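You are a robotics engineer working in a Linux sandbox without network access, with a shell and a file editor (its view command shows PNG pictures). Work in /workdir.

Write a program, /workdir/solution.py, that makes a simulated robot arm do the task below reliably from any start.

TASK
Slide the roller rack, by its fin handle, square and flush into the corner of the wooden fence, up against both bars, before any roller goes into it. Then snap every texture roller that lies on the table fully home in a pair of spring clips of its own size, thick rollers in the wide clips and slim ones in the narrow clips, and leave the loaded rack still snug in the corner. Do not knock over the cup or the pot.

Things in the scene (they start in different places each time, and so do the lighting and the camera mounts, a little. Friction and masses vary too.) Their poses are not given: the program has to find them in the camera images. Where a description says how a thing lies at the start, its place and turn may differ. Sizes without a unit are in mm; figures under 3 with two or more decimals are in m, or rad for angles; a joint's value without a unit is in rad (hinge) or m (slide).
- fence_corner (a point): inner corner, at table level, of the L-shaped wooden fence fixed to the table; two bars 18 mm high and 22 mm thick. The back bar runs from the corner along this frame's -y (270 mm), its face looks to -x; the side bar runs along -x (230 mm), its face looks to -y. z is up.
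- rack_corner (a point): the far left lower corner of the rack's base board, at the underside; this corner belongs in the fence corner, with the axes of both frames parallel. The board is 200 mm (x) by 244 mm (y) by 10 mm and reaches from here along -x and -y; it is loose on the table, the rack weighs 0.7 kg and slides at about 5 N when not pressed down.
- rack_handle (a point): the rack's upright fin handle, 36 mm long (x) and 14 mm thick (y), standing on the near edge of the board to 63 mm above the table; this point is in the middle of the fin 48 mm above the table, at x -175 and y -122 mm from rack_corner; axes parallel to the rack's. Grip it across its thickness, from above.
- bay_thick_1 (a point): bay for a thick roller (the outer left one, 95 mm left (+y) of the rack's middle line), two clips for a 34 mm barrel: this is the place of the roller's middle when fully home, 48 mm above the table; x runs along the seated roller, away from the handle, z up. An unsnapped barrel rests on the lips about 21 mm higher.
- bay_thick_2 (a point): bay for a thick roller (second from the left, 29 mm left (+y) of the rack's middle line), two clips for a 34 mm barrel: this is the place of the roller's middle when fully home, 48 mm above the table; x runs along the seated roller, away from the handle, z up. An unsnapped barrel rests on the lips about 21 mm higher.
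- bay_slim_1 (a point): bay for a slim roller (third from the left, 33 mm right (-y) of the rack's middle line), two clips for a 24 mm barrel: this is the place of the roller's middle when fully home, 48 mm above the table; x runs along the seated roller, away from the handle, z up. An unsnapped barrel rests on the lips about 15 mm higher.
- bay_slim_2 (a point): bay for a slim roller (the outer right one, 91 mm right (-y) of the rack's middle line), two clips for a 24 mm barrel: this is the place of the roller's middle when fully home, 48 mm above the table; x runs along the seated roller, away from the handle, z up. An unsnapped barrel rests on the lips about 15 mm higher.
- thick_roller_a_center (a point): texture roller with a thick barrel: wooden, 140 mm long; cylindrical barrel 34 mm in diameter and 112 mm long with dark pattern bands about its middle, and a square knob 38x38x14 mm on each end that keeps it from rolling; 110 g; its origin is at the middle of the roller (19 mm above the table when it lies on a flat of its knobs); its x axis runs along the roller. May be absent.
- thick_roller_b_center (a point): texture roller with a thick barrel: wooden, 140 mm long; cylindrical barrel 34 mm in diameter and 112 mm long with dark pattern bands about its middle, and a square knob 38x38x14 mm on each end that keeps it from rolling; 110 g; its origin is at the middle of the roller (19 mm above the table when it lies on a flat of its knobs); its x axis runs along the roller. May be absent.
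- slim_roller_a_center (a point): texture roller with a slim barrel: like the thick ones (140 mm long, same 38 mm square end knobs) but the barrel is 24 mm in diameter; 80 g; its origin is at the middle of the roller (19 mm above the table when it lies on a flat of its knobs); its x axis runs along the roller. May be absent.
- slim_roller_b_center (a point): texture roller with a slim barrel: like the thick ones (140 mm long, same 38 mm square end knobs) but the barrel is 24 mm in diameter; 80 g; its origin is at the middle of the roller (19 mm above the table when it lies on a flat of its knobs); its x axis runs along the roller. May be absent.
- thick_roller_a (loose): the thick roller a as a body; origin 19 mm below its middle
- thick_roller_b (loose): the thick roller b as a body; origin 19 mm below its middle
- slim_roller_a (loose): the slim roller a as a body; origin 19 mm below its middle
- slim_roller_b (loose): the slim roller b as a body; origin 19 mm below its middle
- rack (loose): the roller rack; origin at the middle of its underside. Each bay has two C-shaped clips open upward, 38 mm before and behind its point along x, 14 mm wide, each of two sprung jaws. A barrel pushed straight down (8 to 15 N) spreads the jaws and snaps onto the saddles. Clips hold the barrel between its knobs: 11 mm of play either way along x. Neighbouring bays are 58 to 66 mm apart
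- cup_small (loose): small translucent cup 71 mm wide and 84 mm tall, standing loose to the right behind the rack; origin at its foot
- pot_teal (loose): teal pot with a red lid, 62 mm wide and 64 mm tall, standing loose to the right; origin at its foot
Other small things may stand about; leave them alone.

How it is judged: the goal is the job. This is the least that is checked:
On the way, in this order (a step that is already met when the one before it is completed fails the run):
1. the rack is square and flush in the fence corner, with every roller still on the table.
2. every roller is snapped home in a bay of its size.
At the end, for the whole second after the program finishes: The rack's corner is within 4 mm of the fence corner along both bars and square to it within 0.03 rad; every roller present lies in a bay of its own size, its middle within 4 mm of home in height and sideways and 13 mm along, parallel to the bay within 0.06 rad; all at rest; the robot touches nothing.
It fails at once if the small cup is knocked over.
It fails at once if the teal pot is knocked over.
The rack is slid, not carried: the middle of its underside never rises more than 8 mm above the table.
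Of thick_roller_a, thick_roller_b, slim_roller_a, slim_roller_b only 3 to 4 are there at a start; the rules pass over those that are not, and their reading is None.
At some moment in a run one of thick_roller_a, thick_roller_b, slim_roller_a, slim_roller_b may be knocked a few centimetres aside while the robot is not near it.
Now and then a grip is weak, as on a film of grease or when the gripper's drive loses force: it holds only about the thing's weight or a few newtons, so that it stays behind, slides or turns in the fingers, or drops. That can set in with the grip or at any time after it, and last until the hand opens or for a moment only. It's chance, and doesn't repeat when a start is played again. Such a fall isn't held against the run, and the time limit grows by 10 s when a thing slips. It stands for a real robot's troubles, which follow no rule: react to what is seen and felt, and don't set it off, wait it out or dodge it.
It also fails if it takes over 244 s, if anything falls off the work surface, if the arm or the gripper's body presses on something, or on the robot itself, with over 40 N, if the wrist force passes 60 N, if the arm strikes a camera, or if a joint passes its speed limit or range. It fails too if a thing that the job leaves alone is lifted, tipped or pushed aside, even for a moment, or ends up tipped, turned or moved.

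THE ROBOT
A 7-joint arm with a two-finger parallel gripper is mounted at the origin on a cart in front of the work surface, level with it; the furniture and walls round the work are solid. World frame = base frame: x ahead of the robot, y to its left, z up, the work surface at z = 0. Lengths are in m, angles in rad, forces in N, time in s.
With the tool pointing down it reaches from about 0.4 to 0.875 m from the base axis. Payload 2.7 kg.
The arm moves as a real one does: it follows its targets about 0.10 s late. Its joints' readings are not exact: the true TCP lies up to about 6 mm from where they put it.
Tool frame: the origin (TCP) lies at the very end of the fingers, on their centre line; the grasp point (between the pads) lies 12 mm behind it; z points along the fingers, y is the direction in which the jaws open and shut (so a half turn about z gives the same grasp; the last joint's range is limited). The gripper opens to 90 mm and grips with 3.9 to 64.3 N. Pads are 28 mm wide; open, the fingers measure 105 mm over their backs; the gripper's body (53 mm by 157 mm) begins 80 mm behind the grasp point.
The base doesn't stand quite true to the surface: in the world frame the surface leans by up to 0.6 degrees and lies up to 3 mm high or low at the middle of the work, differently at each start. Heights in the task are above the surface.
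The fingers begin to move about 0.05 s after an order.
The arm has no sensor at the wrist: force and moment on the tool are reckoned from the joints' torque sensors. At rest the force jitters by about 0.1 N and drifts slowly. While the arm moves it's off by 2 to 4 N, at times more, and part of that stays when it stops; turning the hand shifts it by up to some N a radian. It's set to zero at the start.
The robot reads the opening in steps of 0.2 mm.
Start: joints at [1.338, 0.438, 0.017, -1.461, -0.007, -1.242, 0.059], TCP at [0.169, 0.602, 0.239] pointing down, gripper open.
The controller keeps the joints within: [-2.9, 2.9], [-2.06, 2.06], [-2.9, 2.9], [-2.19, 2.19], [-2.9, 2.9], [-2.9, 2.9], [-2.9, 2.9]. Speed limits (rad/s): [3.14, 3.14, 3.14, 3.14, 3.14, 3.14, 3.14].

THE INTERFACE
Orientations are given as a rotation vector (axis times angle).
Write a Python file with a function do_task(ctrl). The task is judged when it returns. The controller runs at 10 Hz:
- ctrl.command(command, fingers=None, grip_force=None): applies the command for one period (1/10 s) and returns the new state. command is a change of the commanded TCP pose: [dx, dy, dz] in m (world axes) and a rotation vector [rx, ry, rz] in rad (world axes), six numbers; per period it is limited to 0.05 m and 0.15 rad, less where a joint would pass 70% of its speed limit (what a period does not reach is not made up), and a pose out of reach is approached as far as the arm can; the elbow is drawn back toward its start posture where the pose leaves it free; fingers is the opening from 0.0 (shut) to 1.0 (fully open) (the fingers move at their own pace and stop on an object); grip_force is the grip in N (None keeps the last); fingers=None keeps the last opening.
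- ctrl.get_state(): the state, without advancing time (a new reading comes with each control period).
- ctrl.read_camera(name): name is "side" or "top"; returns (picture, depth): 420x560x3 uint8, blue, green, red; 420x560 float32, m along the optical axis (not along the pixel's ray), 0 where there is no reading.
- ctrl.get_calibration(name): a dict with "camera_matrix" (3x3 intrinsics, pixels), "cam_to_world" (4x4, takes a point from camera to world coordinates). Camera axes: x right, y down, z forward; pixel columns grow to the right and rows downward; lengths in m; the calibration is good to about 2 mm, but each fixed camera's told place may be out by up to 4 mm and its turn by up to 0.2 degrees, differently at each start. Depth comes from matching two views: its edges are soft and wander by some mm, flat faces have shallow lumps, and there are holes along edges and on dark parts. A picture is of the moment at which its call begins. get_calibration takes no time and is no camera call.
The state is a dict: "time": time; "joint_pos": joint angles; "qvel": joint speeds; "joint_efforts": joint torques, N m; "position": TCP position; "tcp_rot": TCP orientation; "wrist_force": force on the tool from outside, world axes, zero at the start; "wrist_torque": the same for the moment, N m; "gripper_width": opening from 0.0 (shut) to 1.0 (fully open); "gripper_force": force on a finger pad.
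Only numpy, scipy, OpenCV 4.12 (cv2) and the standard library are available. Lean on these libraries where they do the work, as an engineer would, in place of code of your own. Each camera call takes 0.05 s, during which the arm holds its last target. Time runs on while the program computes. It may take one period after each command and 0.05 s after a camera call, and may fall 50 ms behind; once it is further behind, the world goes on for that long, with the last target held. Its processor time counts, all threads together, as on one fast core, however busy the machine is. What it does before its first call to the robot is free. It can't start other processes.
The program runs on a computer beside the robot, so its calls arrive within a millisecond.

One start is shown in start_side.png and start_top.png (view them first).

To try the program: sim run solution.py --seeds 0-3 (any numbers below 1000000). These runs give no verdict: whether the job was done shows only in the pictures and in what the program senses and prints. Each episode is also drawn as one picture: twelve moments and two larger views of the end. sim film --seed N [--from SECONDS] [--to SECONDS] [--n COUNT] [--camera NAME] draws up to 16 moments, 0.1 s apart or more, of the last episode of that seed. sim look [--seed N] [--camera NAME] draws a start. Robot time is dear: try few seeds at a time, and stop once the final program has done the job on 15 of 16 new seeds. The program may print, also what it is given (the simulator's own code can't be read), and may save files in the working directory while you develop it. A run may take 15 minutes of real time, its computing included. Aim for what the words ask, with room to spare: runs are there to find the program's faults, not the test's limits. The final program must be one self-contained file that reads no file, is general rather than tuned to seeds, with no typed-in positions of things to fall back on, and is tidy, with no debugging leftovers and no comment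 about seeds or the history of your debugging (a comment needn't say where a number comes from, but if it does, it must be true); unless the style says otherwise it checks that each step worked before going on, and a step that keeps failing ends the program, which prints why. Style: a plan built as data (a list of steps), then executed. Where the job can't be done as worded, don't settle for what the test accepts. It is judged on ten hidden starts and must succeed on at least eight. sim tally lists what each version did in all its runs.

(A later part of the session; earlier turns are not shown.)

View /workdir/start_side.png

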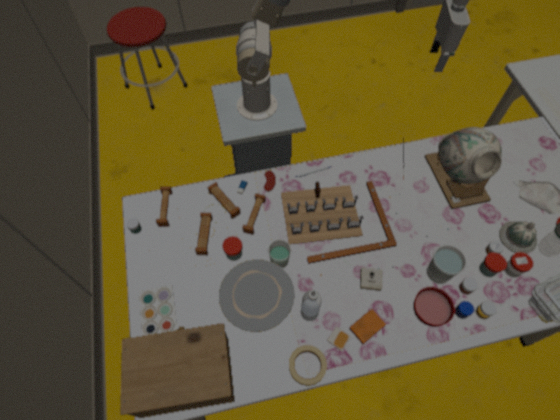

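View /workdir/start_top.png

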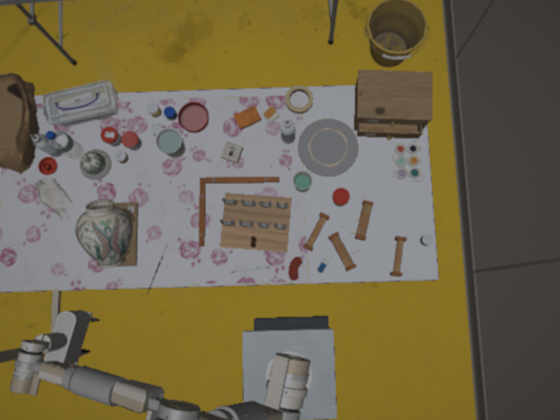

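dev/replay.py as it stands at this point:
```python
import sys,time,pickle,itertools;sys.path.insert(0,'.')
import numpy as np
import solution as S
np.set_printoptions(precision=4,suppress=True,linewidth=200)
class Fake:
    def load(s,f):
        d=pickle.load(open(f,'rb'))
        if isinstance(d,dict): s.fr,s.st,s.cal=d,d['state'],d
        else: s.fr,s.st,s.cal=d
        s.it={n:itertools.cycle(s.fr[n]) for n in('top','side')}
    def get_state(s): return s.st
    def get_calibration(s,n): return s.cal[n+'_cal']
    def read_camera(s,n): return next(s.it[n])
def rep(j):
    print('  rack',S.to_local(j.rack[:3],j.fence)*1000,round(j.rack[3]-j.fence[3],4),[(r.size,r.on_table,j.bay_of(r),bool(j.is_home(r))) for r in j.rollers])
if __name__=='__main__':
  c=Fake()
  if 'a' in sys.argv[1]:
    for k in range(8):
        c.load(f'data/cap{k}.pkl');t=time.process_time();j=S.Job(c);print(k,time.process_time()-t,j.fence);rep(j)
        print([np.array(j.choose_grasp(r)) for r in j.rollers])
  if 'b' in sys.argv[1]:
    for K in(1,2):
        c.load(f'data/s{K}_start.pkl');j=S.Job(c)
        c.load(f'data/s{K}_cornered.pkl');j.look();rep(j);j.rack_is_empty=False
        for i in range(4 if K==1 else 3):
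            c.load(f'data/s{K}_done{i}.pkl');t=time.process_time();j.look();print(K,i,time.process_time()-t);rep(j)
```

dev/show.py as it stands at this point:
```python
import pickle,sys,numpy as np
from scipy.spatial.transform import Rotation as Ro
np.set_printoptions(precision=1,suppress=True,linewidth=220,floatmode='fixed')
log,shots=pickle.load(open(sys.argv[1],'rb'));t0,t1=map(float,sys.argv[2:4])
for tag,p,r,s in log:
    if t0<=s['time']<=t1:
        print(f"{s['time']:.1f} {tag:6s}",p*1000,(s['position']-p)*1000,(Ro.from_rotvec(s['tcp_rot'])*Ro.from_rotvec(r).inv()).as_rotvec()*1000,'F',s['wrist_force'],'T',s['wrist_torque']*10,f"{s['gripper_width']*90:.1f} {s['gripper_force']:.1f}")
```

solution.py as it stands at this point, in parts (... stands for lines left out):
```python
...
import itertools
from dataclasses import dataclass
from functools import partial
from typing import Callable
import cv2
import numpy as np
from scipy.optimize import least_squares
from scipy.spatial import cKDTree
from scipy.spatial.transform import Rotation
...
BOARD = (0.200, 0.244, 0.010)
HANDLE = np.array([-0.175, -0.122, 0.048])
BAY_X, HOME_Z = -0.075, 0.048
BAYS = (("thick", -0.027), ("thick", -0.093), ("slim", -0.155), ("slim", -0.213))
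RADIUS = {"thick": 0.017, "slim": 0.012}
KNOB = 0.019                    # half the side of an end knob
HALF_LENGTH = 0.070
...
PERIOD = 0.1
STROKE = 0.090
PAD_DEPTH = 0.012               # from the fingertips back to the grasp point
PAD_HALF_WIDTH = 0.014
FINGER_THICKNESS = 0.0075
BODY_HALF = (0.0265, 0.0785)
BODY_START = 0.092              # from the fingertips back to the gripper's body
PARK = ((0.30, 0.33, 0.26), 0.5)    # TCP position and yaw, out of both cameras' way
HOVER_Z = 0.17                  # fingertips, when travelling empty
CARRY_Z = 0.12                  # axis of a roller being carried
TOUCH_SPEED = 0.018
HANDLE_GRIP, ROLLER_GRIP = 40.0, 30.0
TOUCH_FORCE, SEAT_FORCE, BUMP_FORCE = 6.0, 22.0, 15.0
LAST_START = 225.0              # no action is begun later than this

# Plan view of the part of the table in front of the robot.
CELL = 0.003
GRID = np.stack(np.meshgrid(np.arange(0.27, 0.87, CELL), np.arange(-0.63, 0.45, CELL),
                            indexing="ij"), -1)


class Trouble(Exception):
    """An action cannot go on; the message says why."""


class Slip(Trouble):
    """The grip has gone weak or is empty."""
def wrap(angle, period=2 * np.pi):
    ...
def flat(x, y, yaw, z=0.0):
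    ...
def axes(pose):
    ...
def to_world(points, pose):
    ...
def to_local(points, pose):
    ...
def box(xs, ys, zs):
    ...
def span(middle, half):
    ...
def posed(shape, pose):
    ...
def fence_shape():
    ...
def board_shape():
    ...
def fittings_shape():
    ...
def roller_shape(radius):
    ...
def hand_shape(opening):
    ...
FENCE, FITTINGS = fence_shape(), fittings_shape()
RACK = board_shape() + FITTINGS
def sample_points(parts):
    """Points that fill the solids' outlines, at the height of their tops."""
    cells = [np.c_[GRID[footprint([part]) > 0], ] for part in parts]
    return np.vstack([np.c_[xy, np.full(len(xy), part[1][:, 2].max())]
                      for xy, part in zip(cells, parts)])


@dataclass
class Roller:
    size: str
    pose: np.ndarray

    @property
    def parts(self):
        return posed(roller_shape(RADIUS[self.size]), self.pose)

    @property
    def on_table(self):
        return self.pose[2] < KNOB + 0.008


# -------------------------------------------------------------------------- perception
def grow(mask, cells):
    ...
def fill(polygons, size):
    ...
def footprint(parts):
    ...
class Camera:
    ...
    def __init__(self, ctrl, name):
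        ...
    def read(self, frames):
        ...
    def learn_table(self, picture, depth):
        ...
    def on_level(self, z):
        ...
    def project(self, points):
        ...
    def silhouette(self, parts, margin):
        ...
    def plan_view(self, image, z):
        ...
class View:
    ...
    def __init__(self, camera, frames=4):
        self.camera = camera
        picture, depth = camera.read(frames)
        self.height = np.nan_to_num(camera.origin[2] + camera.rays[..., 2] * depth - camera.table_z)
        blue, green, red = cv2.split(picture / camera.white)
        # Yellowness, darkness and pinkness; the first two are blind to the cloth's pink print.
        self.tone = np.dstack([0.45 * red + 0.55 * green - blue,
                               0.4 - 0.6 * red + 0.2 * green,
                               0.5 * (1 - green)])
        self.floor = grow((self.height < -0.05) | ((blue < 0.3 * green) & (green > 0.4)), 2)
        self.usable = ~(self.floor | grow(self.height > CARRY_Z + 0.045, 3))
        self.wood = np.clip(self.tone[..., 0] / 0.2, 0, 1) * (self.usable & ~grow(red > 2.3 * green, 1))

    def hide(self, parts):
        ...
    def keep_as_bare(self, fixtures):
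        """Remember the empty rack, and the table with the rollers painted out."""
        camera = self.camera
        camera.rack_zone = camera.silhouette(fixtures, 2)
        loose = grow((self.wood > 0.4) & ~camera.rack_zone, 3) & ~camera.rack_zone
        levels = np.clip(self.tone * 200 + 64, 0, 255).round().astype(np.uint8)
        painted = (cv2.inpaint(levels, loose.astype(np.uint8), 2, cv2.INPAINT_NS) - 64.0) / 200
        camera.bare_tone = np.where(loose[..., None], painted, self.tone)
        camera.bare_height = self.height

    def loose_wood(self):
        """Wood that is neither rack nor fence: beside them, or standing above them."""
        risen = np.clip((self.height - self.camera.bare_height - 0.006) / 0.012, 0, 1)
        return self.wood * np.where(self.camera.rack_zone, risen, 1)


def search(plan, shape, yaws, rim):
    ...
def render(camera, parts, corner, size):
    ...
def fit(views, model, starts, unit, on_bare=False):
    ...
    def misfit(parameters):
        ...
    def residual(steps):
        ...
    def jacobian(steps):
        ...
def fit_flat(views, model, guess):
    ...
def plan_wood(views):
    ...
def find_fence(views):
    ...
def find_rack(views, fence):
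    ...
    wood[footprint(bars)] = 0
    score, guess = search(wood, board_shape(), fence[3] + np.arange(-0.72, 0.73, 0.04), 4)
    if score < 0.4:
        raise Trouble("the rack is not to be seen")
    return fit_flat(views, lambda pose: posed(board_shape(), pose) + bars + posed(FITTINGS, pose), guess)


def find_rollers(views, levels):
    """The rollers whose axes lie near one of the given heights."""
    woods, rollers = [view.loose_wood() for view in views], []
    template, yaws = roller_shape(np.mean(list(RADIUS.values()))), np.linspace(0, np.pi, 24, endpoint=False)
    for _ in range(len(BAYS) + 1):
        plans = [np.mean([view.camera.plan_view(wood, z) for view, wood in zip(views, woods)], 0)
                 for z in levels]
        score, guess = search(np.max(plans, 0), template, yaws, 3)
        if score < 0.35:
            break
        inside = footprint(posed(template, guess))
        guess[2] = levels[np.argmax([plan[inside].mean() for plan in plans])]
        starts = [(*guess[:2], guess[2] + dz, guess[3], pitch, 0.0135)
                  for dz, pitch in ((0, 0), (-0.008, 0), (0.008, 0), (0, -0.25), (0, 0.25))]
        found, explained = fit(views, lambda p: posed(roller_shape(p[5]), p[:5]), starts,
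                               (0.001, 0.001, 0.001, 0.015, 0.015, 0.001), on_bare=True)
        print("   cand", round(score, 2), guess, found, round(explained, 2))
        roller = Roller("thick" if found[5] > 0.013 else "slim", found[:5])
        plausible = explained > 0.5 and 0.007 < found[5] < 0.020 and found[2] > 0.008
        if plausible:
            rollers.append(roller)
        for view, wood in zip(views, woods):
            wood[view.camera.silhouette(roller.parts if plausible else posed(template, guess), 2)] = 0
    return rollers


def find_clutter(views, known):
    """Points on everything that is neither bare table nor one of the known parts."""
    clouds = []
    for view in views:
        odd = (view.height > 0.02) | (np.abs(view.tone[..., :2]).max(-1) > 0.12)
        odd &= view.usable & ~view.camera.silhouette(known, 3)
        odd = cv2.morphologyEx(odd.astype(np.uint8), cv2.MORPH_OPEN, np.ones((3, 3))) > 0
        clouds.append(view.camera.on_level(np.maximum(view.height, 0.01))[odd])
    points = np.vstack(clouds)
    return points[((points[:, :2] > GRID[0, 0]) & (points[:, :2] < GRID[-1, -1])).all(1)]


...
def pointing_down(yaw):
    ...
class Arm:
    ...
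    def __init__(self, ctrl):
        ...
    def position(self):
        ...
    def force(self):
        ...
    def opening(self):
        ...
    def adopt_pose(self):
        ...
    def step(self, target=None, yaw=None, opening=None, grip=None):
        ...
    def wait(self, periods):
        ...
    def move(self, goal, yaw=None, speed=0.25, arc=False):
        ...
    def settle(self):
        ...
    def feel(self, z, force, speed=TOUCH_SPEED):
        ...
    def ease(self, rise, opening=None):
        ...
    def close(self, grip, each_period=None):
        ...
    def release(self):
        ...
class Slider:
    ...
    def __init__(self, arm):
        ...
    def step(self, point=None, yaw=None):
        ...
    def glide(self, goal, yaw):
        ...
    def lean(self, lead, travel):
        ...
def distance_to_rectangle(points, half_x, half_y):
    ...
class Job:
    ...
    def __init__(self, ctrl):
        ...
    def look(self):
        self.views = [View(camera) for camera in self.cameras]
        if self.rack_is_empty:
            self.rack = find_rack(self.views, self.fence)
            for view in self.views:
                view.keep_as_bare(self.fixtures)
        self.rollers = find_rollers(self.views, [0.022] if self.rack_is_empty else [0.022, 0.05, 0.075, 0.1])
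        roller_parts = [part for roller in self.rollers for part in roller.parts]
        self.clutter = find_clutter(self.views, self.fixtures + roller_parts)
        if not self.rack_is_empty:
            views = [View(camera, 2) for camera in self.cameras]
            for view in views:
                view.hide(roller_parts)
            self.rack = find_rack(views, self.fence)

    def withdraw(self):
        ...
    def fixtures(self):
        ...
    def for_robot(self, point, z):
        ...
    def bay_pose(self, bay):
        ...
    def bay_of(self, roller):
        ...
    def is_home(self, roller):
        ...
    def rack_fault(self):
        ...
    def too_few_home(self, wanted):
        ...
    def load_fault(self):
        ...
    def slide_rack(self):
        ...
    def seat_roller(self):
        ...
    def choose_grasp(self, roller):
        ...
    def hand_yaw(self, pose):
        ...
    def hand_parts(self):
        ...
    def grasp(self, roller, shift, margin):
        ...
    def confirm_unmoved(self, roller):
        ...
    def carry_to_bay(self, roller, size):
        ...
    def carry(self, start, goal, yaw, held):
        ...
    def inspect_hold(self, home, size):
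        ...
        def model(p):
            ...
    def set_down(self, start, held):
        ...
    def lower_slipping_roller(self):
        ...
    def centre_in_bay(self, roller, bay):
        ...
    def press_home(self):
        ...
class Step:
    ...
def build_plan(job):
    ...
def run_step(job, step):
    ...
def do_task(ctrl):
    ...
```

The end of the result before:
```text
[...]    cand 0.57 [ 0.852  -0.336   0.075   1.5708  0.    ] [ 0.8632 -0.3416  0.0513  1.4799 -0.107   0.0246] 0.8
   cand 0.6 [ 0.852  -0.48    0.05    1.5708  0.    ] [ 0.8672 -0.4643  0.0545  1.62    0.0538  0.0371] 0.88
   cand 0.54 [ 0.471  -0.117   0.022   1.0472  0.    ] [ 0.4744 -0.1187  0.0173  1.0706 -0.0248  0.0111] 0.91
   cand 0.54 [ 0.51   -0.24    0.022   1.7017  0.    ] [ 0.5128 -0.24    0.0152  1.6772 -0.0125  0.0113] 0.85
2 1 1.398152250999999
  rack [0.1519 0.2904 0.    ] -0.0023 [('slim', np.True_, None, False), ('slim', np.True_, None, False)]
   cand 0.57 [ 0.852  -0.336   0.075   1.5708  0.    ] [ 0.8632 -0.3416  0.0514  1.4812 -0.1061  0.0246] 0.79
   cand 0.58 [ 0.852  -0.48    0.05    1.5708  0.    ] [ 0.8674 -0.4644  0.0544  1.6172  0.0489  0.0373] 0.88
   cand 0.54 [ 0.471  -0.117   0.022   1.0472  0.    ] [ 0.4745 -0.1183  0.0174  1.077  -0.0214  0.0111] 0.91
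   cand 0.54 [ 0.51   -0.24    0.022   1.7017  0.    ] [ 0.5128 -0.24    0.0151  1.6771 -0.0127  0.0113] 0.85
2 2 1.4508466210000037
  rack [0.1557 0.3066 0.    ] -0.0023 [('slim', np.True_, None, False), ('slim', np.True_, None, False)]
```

```bash
cd /workdir; cat > dev/t4.py <<'E'
import sys;sys.path.insert(0,'dev')
from replay import *
import cv2,io,contextlib
c=Fake();rows=[]
for K,i in((1,1),(1,3),(2,1)):
    with contextlib.redirect_stdout(io.StringIO()):
        c.load(f'data/s{K}_start.pkl');j=S.Job(c)
        c.load(f'data/s{K}_cornered.pkl');j.look()
    c.load(f'data/s{K}_done{i}.pkl');r=[]
    for cam in j.cameras:
        v=S.View(cam)
        for im in(v.loose_wood(),(v.height-cam.bare_height)/.04,np.linalg.norm(v.tone-cam.bare_tone,axis=2)/.15):
            r.append(cam.plan_view(im,.05)[60:160,200:340][::-1,::-1])
    rows.append(np.hstack(r))
cv2.imwrite('v.png',cv2.resize(np.clip(np.vstack(rows)*255,0,255).astype('u1'),None,fx=2.3,fy=2.3))
E
python3 dev/t4.py
```

View /workdir/v.png

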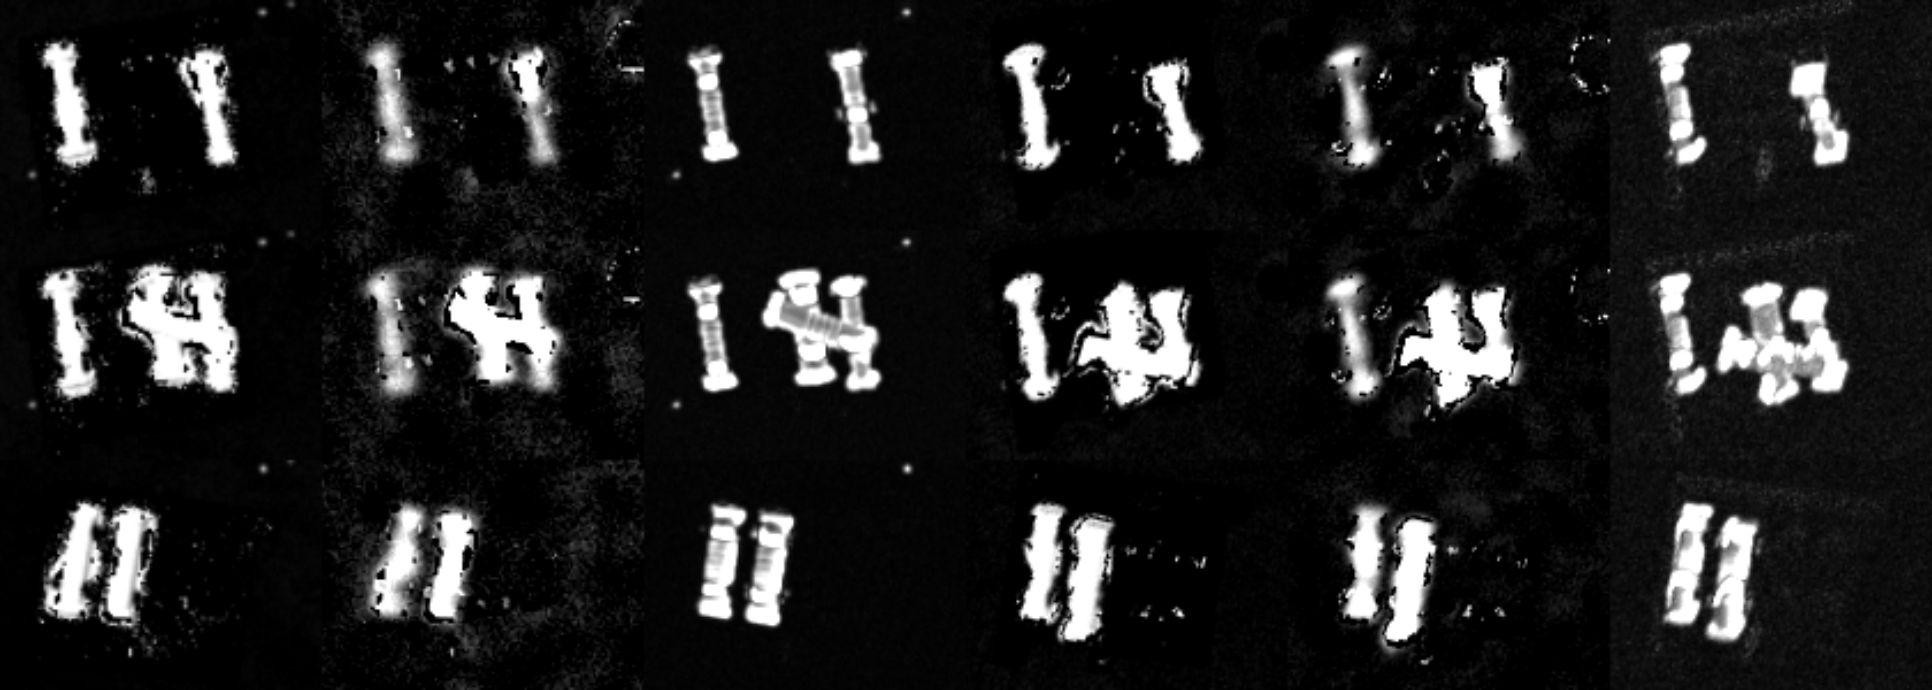

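```bash
cd /workdir; python3 - <<'E'
s=open('solution.py').read()
def rep(a,b):
    global s
    assert s.count(a)==1,a
    s=s.replace(a,b)
rep('''                            indexing="ij"), -1)
''','''                            indexing="ij"), -1)
IN_REACH = np.linalg.norm(GRID, axis=-1) < 0.86
''')
rep('''    cells = [np.c_[GRID[footprint([part]) > 0], ] for part in parts]
''','''    cells = [GRID[footprint([part])] for part in parts]
''')
rep('''    pose: np.ndarray

''','''    pose: np.ndarray
    on_table: bool      # flat on the table, clear of the rack and the fence

''')
rep('''
    @property
    def on_table(self):
        return self.pose[2] < KNOB + 0.008
''','')
rep("(self.height < -0.05) | ((blue < 0.3 * green) & (green > 0.4)), 2)","(self.height < -0.04) | (self.tone[..., 0] > 0.5), 2)")
rep("self.floor = grow","floor = grow");rep("~(self.floor |","~(floor |")
rep("loose = grow((self.wood > 0.4) & ~camera.rack_zone, 3) & ~camera.rack_zone","loose = grow((self.wood > 0.4) & (self.height < 0.06) & ~camera.rack_zone, 3) & ~camera.rack_zone")
rep('''        """Wood that is neither rack nor fence: beside them, or standing above them."""
        risen = np.clip((self.height - self.camera.bare_height - 0.006) / 0.012, 0, 1)
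        return self.wood * np.where(self.camera.rack_zone, risen, 1)
''','''        """Wood that is not part of the bare scene; on the rack it must also stand higher."""
        camera = self.camera
        changed = np.clip(np.linalg.norm(self.tone - camera.bare_tone, axis=-1) / 0.04 - 0.5, 0, 1)
        risen = np.clip((self.height - camera.bare_height) / 0.008, 0, 1)
        return self.wood * changed * np.where(camera.rack_zone, risen, 1)
''')
a=s.index("def find_rollers");b=s.index("def find_clutter")
s=s[:a]+'''def find_rollers(views, fixtures, levels):
    """The rollers whose axes lie near one of the given heights."""
    woods, rollers = [view.loose_wood() for view in views], []
    template, yaws = roller_shape(0.0145), np.linspace(0, np.pi, 20, endpoint=False)

    def best_at(z):
        plan = np.mean([view.camera.plan_view(wood, z) for view, wood in zip(views, woods)], 0)
        score, pose = search(plan * IN_REACH, template, yaws, 3)
        return score, pose + (0, 0, z, 0, 0)

    for _ in range(len(BAYS) + 2):
        score, guess = max(map(best_at, levels), key=lambda item: item[0])
        if score < 0.35:
            print("   stop", score, guess)
            break
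        starts = [(*guess[:2], guess[2] + dz, guess[3], pitch, 0.0135)
                  for dz, pitch in ((0, 0), (-0.008, 0), (0.008, 0), (0, -0.25), (0, 0.25))]
        found, explained = fit(views, lambda p: posed(roller_shape(p[5]), p[:5]), starts,
                               (0.001, 0.001, 0.001, 0.015, 0.015, 0.001), on_bare=True)
        print("   cand", round(score, 2), guess, found, round(explained, 2))
        pose, radius, parts = found[:5], found[5], posed(template, guess)
        if explained > 0.5 and 0.007 < radius < 0.020 and pose[2] > 0.003:
            parts = posed(template, pose)
            on_table = pose[2] < 0.042 and abs(pose[4]) < 0.2 and not (footprint(parts) & footprint(fixtures)).any()
            rollers.append(Roller("thick" if radius > 0.0135 else "slim",
                                  flat(*pose[[0, 1, 3]], KNOB) if on_table else pose, on_table))
        for view, wood in zip(views, woods):
            wood[view.camera.silhouette(parts, 2)] = 0
    return rollers


'''+s[b:]
rep("self.rollers = find_rollers(self.views, [0.022] if self.rack_is_empty else [0.022, 0.05, 0.075, 0.1])","levels = [0.022] if self.rack_is_empty else [0.022, 0.05, 0.075, 0.1]\n        self.rollers = find_rollers(self.views, self.fixtures, levels)")
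open('solution.py','w').write(s)
E
export OMP_NUM_THREADS=1 OPENBLAS_NUM_THREADS=1; python3 dev/replay.py b; python3 dev/replay.py a | grep -e stop -e '^[0-9]' -e rack
cat > dev/t5.py <<'E'
import sys;sys.path.insert(0,'dev')
from replay import *
import cv2,io,contextlib
c=Fake()
for K,sizes in((1,'slim slim thick thick'),(2,'thick thick')):
    with contextlib.redirect_stdout(io.StringIO()):
        c.load(f'data/s{K}_start.pkl');j=S.Job(c)
    for i,size in enumerate(sizes.split()[:3]):
        with contextlib.redirect_stdout(io.StringIO()):
            c.load(f'data/s{K}_cornered.pkl' if i==0 else f'data/s{K}_done{i-1}.pkl');j.look();j.rack_is_empty=False
        c.load(f'data/s{K}_over{i}.pkl');j.arm.state=c.st;j.arm.adopt_pose()
        r=min(j.rollers,key=lambda r:np.linalg.norm(r.pose[:2]-c.st['position'][:2]));j.confirm_unmoved(r)
        c.load(f'data/s{K}_bay{i}.pkl');j.arm.state=c.st;j.arm.adopt_pose()
        h=S.flat(*c.st['position'][:2],j.arm.yaw,.048);t=time.process_time();j.inspect_hold(h,size);print(K,i,c.st['position'][2],time.process_time()-t)
    if K==2:
        with contextlib.redirect_stdout(io.StringIO()):
            c.load(f'data/s2_done0.pkl');j.look()
        c.load(f'data/s{K}_over3.pkl');j.arm.state=c.st;j.arm.adopt_pose()
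        r=min(j.rollers,key=lambda r:np.linalg.norm(r.pose[:2]-c.st['position'][:2]))
        try: j.confirm_unmoved(r)
        except S.Trouble as e: print(e)
E
python3 dev/t5.py
```

```text
   cand 0.74 [ 0.555 -0.126  0.022  2.042  0.   ] [ 0.555  -0.1245  0.0259  2.1176 -0.0044  0.0155] 0.94
   cand 0.67 [ 0.495  -0.318   0.022   1.5708  0.    ] [ 0.4954 -0.3144  0.0293  1.6328  0.0323  0.0155] 0.84
   cand 0.63 [ 0.492  -0.447   0.022   2.1991  0.    ] [ 0.4933 -0.4436  0.0271  2.1597  0.0112  0.011 ] 0.83
   cand 0.61 [ 0.645  -0.273   0.022   2.5133  0.    ] [ 0.6458 -0.2711  0.0222  2.6014 -0.0209  0.0109] 0.95
   stop 0.19413435 [ 0.348  -0.021   0.022   2.8274  0.    ]
   cand 0.74 [ 0.555 -0.126  0.022  2.042  0.   ] [ 0.555  -0.1245  0.026   2.118  -0.005   0.0155] 0.94
   cand 0.67 [ 0.495  -0.318   0.022   1.5708  0.    ] [ 0.4954 -0.3144  0.0295  1.633   0.0286  0.0154] 0.85
   cand 0.63 [ 0.492  -0.447   0.022   2.1991  0.    ] [ 0.4933 -0.4436  0.0269  2.1594  0.0082  0.011 ] 0.83
   cand 0.61 [ 0.645  -0.273   0.022   2.5133  0.    ] [ 0.6458 -0.2711  0.0224  2.6009 -0.024   0.0109] 0.95
   stop 0.19781631 [ 0.351  -0.024   0.022   2.8274  0.    ]
  rack [-0.1961  1.4516  0.    ] 0.0007 [('thick', True, None, False), ('thick', True, None, False), ('slim', True, None, False), ('slim', True, None, False)]
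   cand 0.77 [ 0.546 -0.111  0.022  2.042  0.   ] [ 0.5474 -0.1122  0.0261  2.0385 -0.0093  0.0155] 0.91
   cand 0.7 [0.612  0.3    0.05   0.1571 0.    ] [ 0.6131  0.3007  0.0519  0.1601 -0.0043  0.0107] 0.9
   cand 0.69 [ 0.495  -0.318   0.022   1.5708  0.    ] [ 0.4956 -0.3136  0.0291  1.6383  0.0115  0.0155] 0.95
   cand 0.63 [ 0.627  -0.24    0.022   2.6704  0.    ] [ 0.6266 -0.2385  0.0201  2.6622 -0.0241  0.0111] 0.91
   stop 0.20521523 [ 0.396  -0.039   0.1     2.8274  0.    ]
1 0 2.4053998240000003
  rack [0.026  1.4427 0.    ] -0.0004 [('thick', True, None, False), ('slim', np.False_, None, False), ('thick', True, None, False), ('slim', True, None, False)]
   cand 0.77 [ 0.546 -0.111  0.022  2.042  0.   ] [ 0.5474 -0.1122  0.026   2.0376 -0.011   0.0154] 0.94
   cand 0.69 [0.612  0.3    0.05   0.1571 0.    ] [ 0.6131  0.3008  0.0518  0.1605 -0.0045  0.0108] 0.9
   cand 0.69 [ 0.495  -0.318   0.022   1.5708  0.    ] [ 0.4956 -0.3136  0.0291  1.6385  0.0119  0.0155] 0.95
   cand 0.63 [0.606  0.111  0.075  0.1571 0.    ] [ 0.6064  0.111   0.0659  0.1457 -0.4586  0.0108] 0.9
   stop 0.20676225 [ 0.396  -0.039   0.1     2.8274  0.    ]
1 1 2.4662813210000003
  rack [0.1228 1.2663 0.    ] -0.0013 [('thick', True, None, False), ('slim', np.False_, None, False), ('thick', True, None, False), ('slim', np.False_, None, False)]
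   cand 0.7 [0.612  0.3    0.05   0.1571 0.    ] [ 0.6131  0.3008  0.0519  0.1604 -0.0037  0.0108] 0.9
   cand 0.69 [ 0.495  -0.318   0.022   1.5708  0.    ] [ 0.4956 -0.3136  0.0291  1.638   0.0113  0.0155] 0.95
   cand 0.66 [0.609  0.111  0.075  0.1571 0.    ] [ 0.6111  0.1113  0.0689  0.1236 -0.4251  0.0107] 0.88
   cand 0.63 [0.615  0.174  0.075  0.1571 0.    ] [ 0.6167  0.1713  0.0805  0.1422 -0.0634  0.0153] 0.87
   stop 0.20560768 [ 0.396  -0.039   0.1     2.8274  0.    ]
1 2 2.547665189
  rack [0.2736 1.1658 0.    ] -0.0016 [('slim', np.False_, None, False), ('thick', True, None, False), ('slim', np.False_, ('slim', -0.213), False), ('thick', np.False_, None, False)]
   cand 0.7 [0.612  0.3    0.05   0.1571 0.    ] [ 0.613   0.3007  0.0519  0.1606 -0.004   0.0108] 0.9
   cand 0.58 [0.612  0.111  0.075  0.1571 0.    ] [ 0.6111  0.1113  0.0687  0.1274 -0.4444  0.0138] 0.78
   cand 0.52 [0.615  0.174  0.075  0.1571 0.    ] [ 0.6168  0.1717  0.0776  0.1536 -0.0678  0.0171] 0.7
   stop 0.20497829 [ 0.396  -0.039   0.1     2.8274  0.    ]
1 3 1.9824132270000003
  rack [0.3117 1.2795 0.    ] -0.0001 [('slim', np.False_, None, False), ('thick', np.False_, None, False), ('thick', np.False_, None, False)]
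   cand 0.76 [ 0.441  -0.267   0.022   1.0996  0.    ] [ 0.4404 -0.2654  0.0153  1.0328 -0.0308  0.016 ] 0.89
   cand 0.73 [ 0.54   -0.42    0.022   1.5708  0.    ] [ 0.5389 -0.4153  0.0145  1.5287 -0.027   0.0158] 0.87
   cand 0.66 [ 0.474  -0.12    0.022   1.0996  0.    ] [ 0.4745 -0.1187  0.0173  1.0706 -0.0203  0.0111] 0.86
   cand 0.62 [ 0.549  -0.27    0.022   1.7279  0.    ] [ 0.5468 -0.2737  0.0162  1.6743 -0.0096  0.0108] 0.77
   stop 0.20077735 [ 0.345  -0.021   0.022   2.8274  0.    ]
   cand 0.76 [ 0.441  -0.267   0.022   1.0996  0.    ] [ 0.4404 -0.2654  0.0154  1.0331 -0.0302  0.016 ] 0.89
   cand 0.73 [ 0.54   -0.42    0.022   1.5708  0.    ] [ 0.5389 -0.4153  0.0145  1.5292 -0.0267  0.0158] 0.87
   cand 0.66 [ 0.474  -0.12    0.022   1.0996  0.    ] [ 0.4745 -0.1187  0.0173  1.0711 -0.0198  0.0112] 0.86
   cand 0.62 [ 0.549  -0.27    0.022   1.7279  0.    ] [ 0.5469 -0.2737  0.0163  1.6758 -0.0078  0.0108] 0.76
   stop 0.19644776 [ 0.345  -0.021   0.022   2.8274  0.    ]
  rack [-0.0087  0.1383  0.    ] -0.0012 [('thick', True, None, False), ('thick', True, None, False), ('slim', True, None, False), ('slim', True, None, False)]
   cand 0.73 [ 0.54   -0.42    0.022   1.5708  0.    ] [ 0.5389 -0.4154  0.0146  1.5292 -0.025   0.0158] 0.87
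   cand 0.7 [0.618  0.288  0.05   2.9845 0.    ] [0.6163 0.288  0.0569 2.9858 0.0163 0.0148] 0.81
   cand 0.66 [ 0.474  -0.12    0.022   1.0996  0.    ] [ 0.4744 -0.1187  0.0174  1.0702 -0.0215  0.0111] 0.92
   cand 0.62 [ 0.549  -0.27    0.022   1.7279  0.    ] [ 0.5468 -0.2735  0.016   1.6754 -0.0093  0.0109] 0.78
   stop 0.1931466 [ 0.345  -0.021   0.022   2.8274  0.    ]
2 0 2.2277182730000007
  rack [0.0896 0.1472 0.    ] -0.0018 [('thick', True, None, False), ('thick', np.False_, ('thick', -0.027), False), ('slim', True, None, False), ('slim', True, None, False)]
   cand 0.67 [0.615  0.288  0.05   2.9845 0.    ] [ 0.6162  0.2877  0.0586  2.9903 -0.0052  0.0147] 0.8
   cand 0.66 [ 0.474  -0.12    0.022   1.0996  0.    ] [ 0.4744 -0.1187  0.0173  1.0706 -0.0245  0.0111] 0.89
   cand 0.66 [0.603  0.222  0.075  2.9845 0.    ] [0.6045 0.2219 0.0738 2.9699 0.0628 0.0161] 0.75
   cand 0.65 [ 0.516  -0.24    0.022   1.7279  0.    ] [ 0.5128 -0.24    0.0153  1.6781 -0.01    0.0113] 0.87
   stop 0.2051413 [ 0.342  -0.021   0.05    2.8274  0.    ]
2 1 2.4205999889999994
  rack [0.3574 0.2613 0.    ] -0.0029 [('thick', np.False_, ('thick', -0.027), False), ('slim', True, None, False), ('thick', np.False_, ('thick', -0.093), False), ('slim', True, None, False)]
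   cand 0.67 [0.615  0.282  0.075  2.9845 0.    ] [ 0.6163  0.2877  0.0586  2.9901 -0.0039  0.0147] 0.8
   cand 0.66 [ 0.474  -0.12    0.022   1.0996  0.    ] [ 0.4745 -0.1183  0.0174  1.0766 -0.023   0.0111] 0.89
   cand 0.66 [0.6    0.222  0.075  2.9845 0.    ] [0.6043 0.2218 0.0736 2.9666 0.0682 0.0161] 0.75
   cand 0.65 [ 0.516  -0.24    0.022   1.7279  0.    ] [ 0.5128 -0.24    0.0152  1.6777 -0.0103  0.0113] 0.87
   stop 0.19653733 [ 0.336  -0.024   0.075   2.9845  0.    ]
2 2 2.3024676740000025
  rack [0.2961 0.3008 0.    ] -0.0025 [('thick', np.False_, ('thick', -0.027), False), ('slim', True, None, False), ('thick', np.False_, ('thick', -0.093), False), ('slim', True, None, False)]
   stop 0.20749563 [ 0.342  -0.021   0.022   2.8274  0.    ]
0 1.773212607 [ 0.6839  0.2752  0.     -0.1754  0.    ]
  rack [-54.8386 -33.4397   0.    ] 0.1158 [('thick', True, None, False), ('thick', True, None, False), ('slim', True, None, False), ('slim', True, None, False)]
   stop 0.19387576 [ 0.348  -0.021   0.022   2.8274  0.    ]
1 1.7448975469999999 [0.6777 0.3375 0.     0.1598 0.    ]
  rack [-46.7796 -71.6533   0.    ] -0.0444 [('thick', True, None, False), ('thick', True, None, False), ('slim', True, None, False), ('slim', True, None, False)]
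   stop 0.21187349 [ 0.342  -0.027   0.022   2.8274  0.    ]
2 1.610008819 [ 0.7025  0.305   0.     -0.1022  0.    ]
  rack [-57.7358 -44.7509   0.    ] 0.0913 [('thick', True, None, False), ('slim', True, None, False), ('slim', True, None, False)]
   stop 0.3001452 [ 0.345  -0.024   0.022   2.8274  0.    ]
3 1.761045835 [0.678  0.2735 0.     0.047  0.    ]
  rack [-30.1738 -72.8287   0.    ] -0.1377 [('thick', True, None, False), ('thick', True, None, False), ('slim', True, None, False), ('slim', True, None, False)]
   stop 0.20404536 [ 0.36   -0.027   0.022   2.8274  0.    ]
4 1.721075238000001 [ 0.6962  0.3024  0.     -0.1446  0.    ]
  rack [-20.5542 -78.246    0.    ] -0.2231 [('thick', True, None, False), ('thick', True, None, False), ('slim', True, None, False), ('slim', True, None, False)]
   stop 0.1830356 [ 0.342  -0.021   0.022   2.8274  0.    ]
5 1.5330055809999994 [ 0.6891  0.2852  0.     -0.0446  0.    ]
  rack [-25.8484 -66.4165   0.    ] -0.0849 [('thick', True, None, False), ('slim', True, None, False), ('slim', True, None, False)]
   stop 0.12469828 [ 0.726  -0.435   0.022   0.9425  0.    ]
6 1.7431096799999999 [ 0.7146  0.2627  0.     -0.0072  0.    ]
  rack [  -9.1892 -101.8411    0.    ] -0.2492 [('thick', True, None, False), ('thick', True, None, False), ('slim', True, None, False), ('slim', True, None, False)]
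   stop 0.3330644 [ 0.345  -0.027   0.022   2.9845  0.    ]
7 1.5230230249999988 [0.6815 0.2976 0.     0.0539 0.    ]
  rack [-31.0522 -84.9182   0.    ] -0.132 [('thick', True, None, False), ('thick', True, None, False), ('slim', True, None, False)]
   changed 1
   hold [ 0.004  -0.0025  0.0806  0.1386] 0.9
1 0 0.10765273312335154 0.0932058640000002
   changed 0
   hold [-0.0283  0.003   0.062   0.0847] 0.89
1 1 0.10638313054453698 0.11181906699999988
   changed 0
   hold [-0.0169  0.0038  0.0687  0.0968] 0.84
1 2 0.1062431532017191 0.09645736299999896
   changed 0
   hold [-0.0049 -0.0004  0.0739  0.1034] 0.76
2 0 0.10346296678206458 0.11882746399999888
   changed 0
   hold [-0.0056  0.0019  0.0743  0.037 ] 0.62
2 1 0.10375448919748534 0.07619748200000132
   changed 503
the roller has moved
```

```bash
cd /workdir; python3 dev/show.py data/s2_log.pkl 20 45 | grep -e press -e grip| cut -c1-150 | sed -n '1p;30,60p' | cut -c1-110; cat > dev/t6.py <<'E'
import sys;sys.path.insert(0,'dev')
from replay import *
import cv2,io,contextlib
c=Fake();rows=[]
for K,i in((2,1),(1,1)):
    with contextlib.redirect_stdout(io.StringIO()):
        c.load(f'data/s{K}_start.pkl');j=S.Job(c)
        c.load(f'data/s{K}_cornered.pkl');j.look();j.rack_is_empty=False
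        c.load(f'data/s{K}_done{i}.pkl');j.look()
    r=[]
    for cam in j.cameras:
        pic=cam.read(4)[0];u,v=cam.project(S.to_world((-.075,-.07,.05),j.fence)).astype(int);Z=10;h=36
        im=cv2.resize(pic[v-h:v+h,u-h:u+h]*1.5,None,fx=Z,fy=Z,interpolation=cv2.INTER_CUBIC).clip(0,255).astype('u1')
        for ro in j.rollers:
          if ro.on_table: continue
          p=ro.pose.copy();print(S.to_local(p[:3],j.fence))
          for col,pp in(((0,255,0),p),((255,0,0),np.r_[p[:2],.048 if K==2 else .043,p[3],0])):
            if col[0] and p[2]>.062: continue
            for _,pts in S.posed(S.roller_shape(S.RADIUS[ro.size]),pp)[2:]:
                cv2.polylines(im,[cv2.convexHull(((cam.project(pts)-(u-h,v-h)+.5)*Z).astype('i4'))],True,col,1)
        r.append(im)
    rows.append(np.hstack(r))
cv2.imwrite('v.png',np.vstack(rows))
E
python3 dev/t6.py
```

View /workdir/v.png

```text
28.4 grip   [ 440.6 -265.1    5.9] [-0.1  0.4 -0.1] [ 1.6 -0.0 -0.1] F [ 0.3 -2.1 -0.3] T [ 0.8  0.2 -1.2] 55.
38.9 press  [618.1 286.3  49.9] [ 1.3 -0.1  3.6] [-0.4 -4.1 -0.5] F [-0.8 -2.3  6.5] T [-4.5  0.3 -0.9] 33.6 3
39.0 press  [618.1 286.3  48.4] [ 1.2 -0.1  3.3] [-0.4 -3.8 -0.5] F [-0.4 -2.0  4.8] T [-4.5 -0.4 -0.9] 33.6 3
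39.1 press  [618.1 286.3  46.9] [ 0.7 -0.0  2.6] [-0.4 -2.7 -0.5] F [-0.3 -1.8  2.2] T [-3.8 -1.4 -1.1] 33.6 3
39.2 press  [618.1 286.3  45.4] [-0.0  0.1  1.8] [-0.6 -1.2 -0.3] F [-0.8 -2.3  0.1] T [-3.4 -1.5 -1.3] 33.6 3
39.3 press  [618.1 286.3  43.9] [-0.5  0.2  1.3] [-0.8  0.1 -0.1] F [-1.4 -3.2 -1.2] T [-2.7 -1.1 -1.4] 33.6 3
39.4 press  [618.1 286.3  42.4] [-0.7  0.2  1.3] [-0.9  0.5  0.0] F [-1.3 -3.7 -1.7] T [-2.6 -0.2 -1.0] 33.6 3
39.5 press  [618.1 286.3  40.9] [-0.6  0.3  1.5] [-0.9  0.1  0.1] F [-1.6 -3.8 -1.9] T [-2.2  0.1 -0.7] 33.6 3
39.6 press  [618.1 286.3  39.4] [-0.2  0.5  1.9] [-0.4 -0.9  0.2] F [-1.7 -3.7 -1.7] T [-1.3 -0.3 -0.8] 33.6 3
39.7 press  [618.1 286.3  37.9] [-0.1  0.6  3.0] [-0.4 -1.2  0.3] F [-4.1 -4.1  6.5] T [-2.1  4.3 -1.0] 33.6 3
39.8 press  [618.1 286.3  36.4] [0.0 0.6 4.4] [-0.5 -1.4  0.3] F [-7.4 -4.7 13.1] T [-4.0 10.5 -1.1] 33.6 30.0
39.9 press  [618.1 286.3  34.9] [0.2 0.7 5.8] [-0.5 -1.7  0.3] F [-9.7 -5.0 19.6] T [-5.3 15.6 -1.2] 33.6 30.0
40.0 press  [618.1 286.3  33.4] [0.4 0.7 7.3] [-0.5 -2.2  0.4] F [-12.2  -6.0  25.9] T [-6.5 20.2 -1.4] 33.6 3
40.1 press  [618.1 286.3  42.7] [ 1.3  1.2 -2.9] [ 1.1 -5.2  0.5] F [-1.6 -3.3 -1.8] T [ 1.3 -1.1 -0.8] 36.3 0
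[-0.0771 -0.0261  0.0586]
[-0.0791 -0.0929  0.0738]
[-0.0771 -0.0261  0.0586]
[-0.0791 -0.0929  0.0738]
[-0.0697 -0.026   0.0518]
[-0.1064 -0.2123  0.0659]
[-0.0697 -0.026   0.0518]
[-0.1064 -0.2123  0.0659]
```

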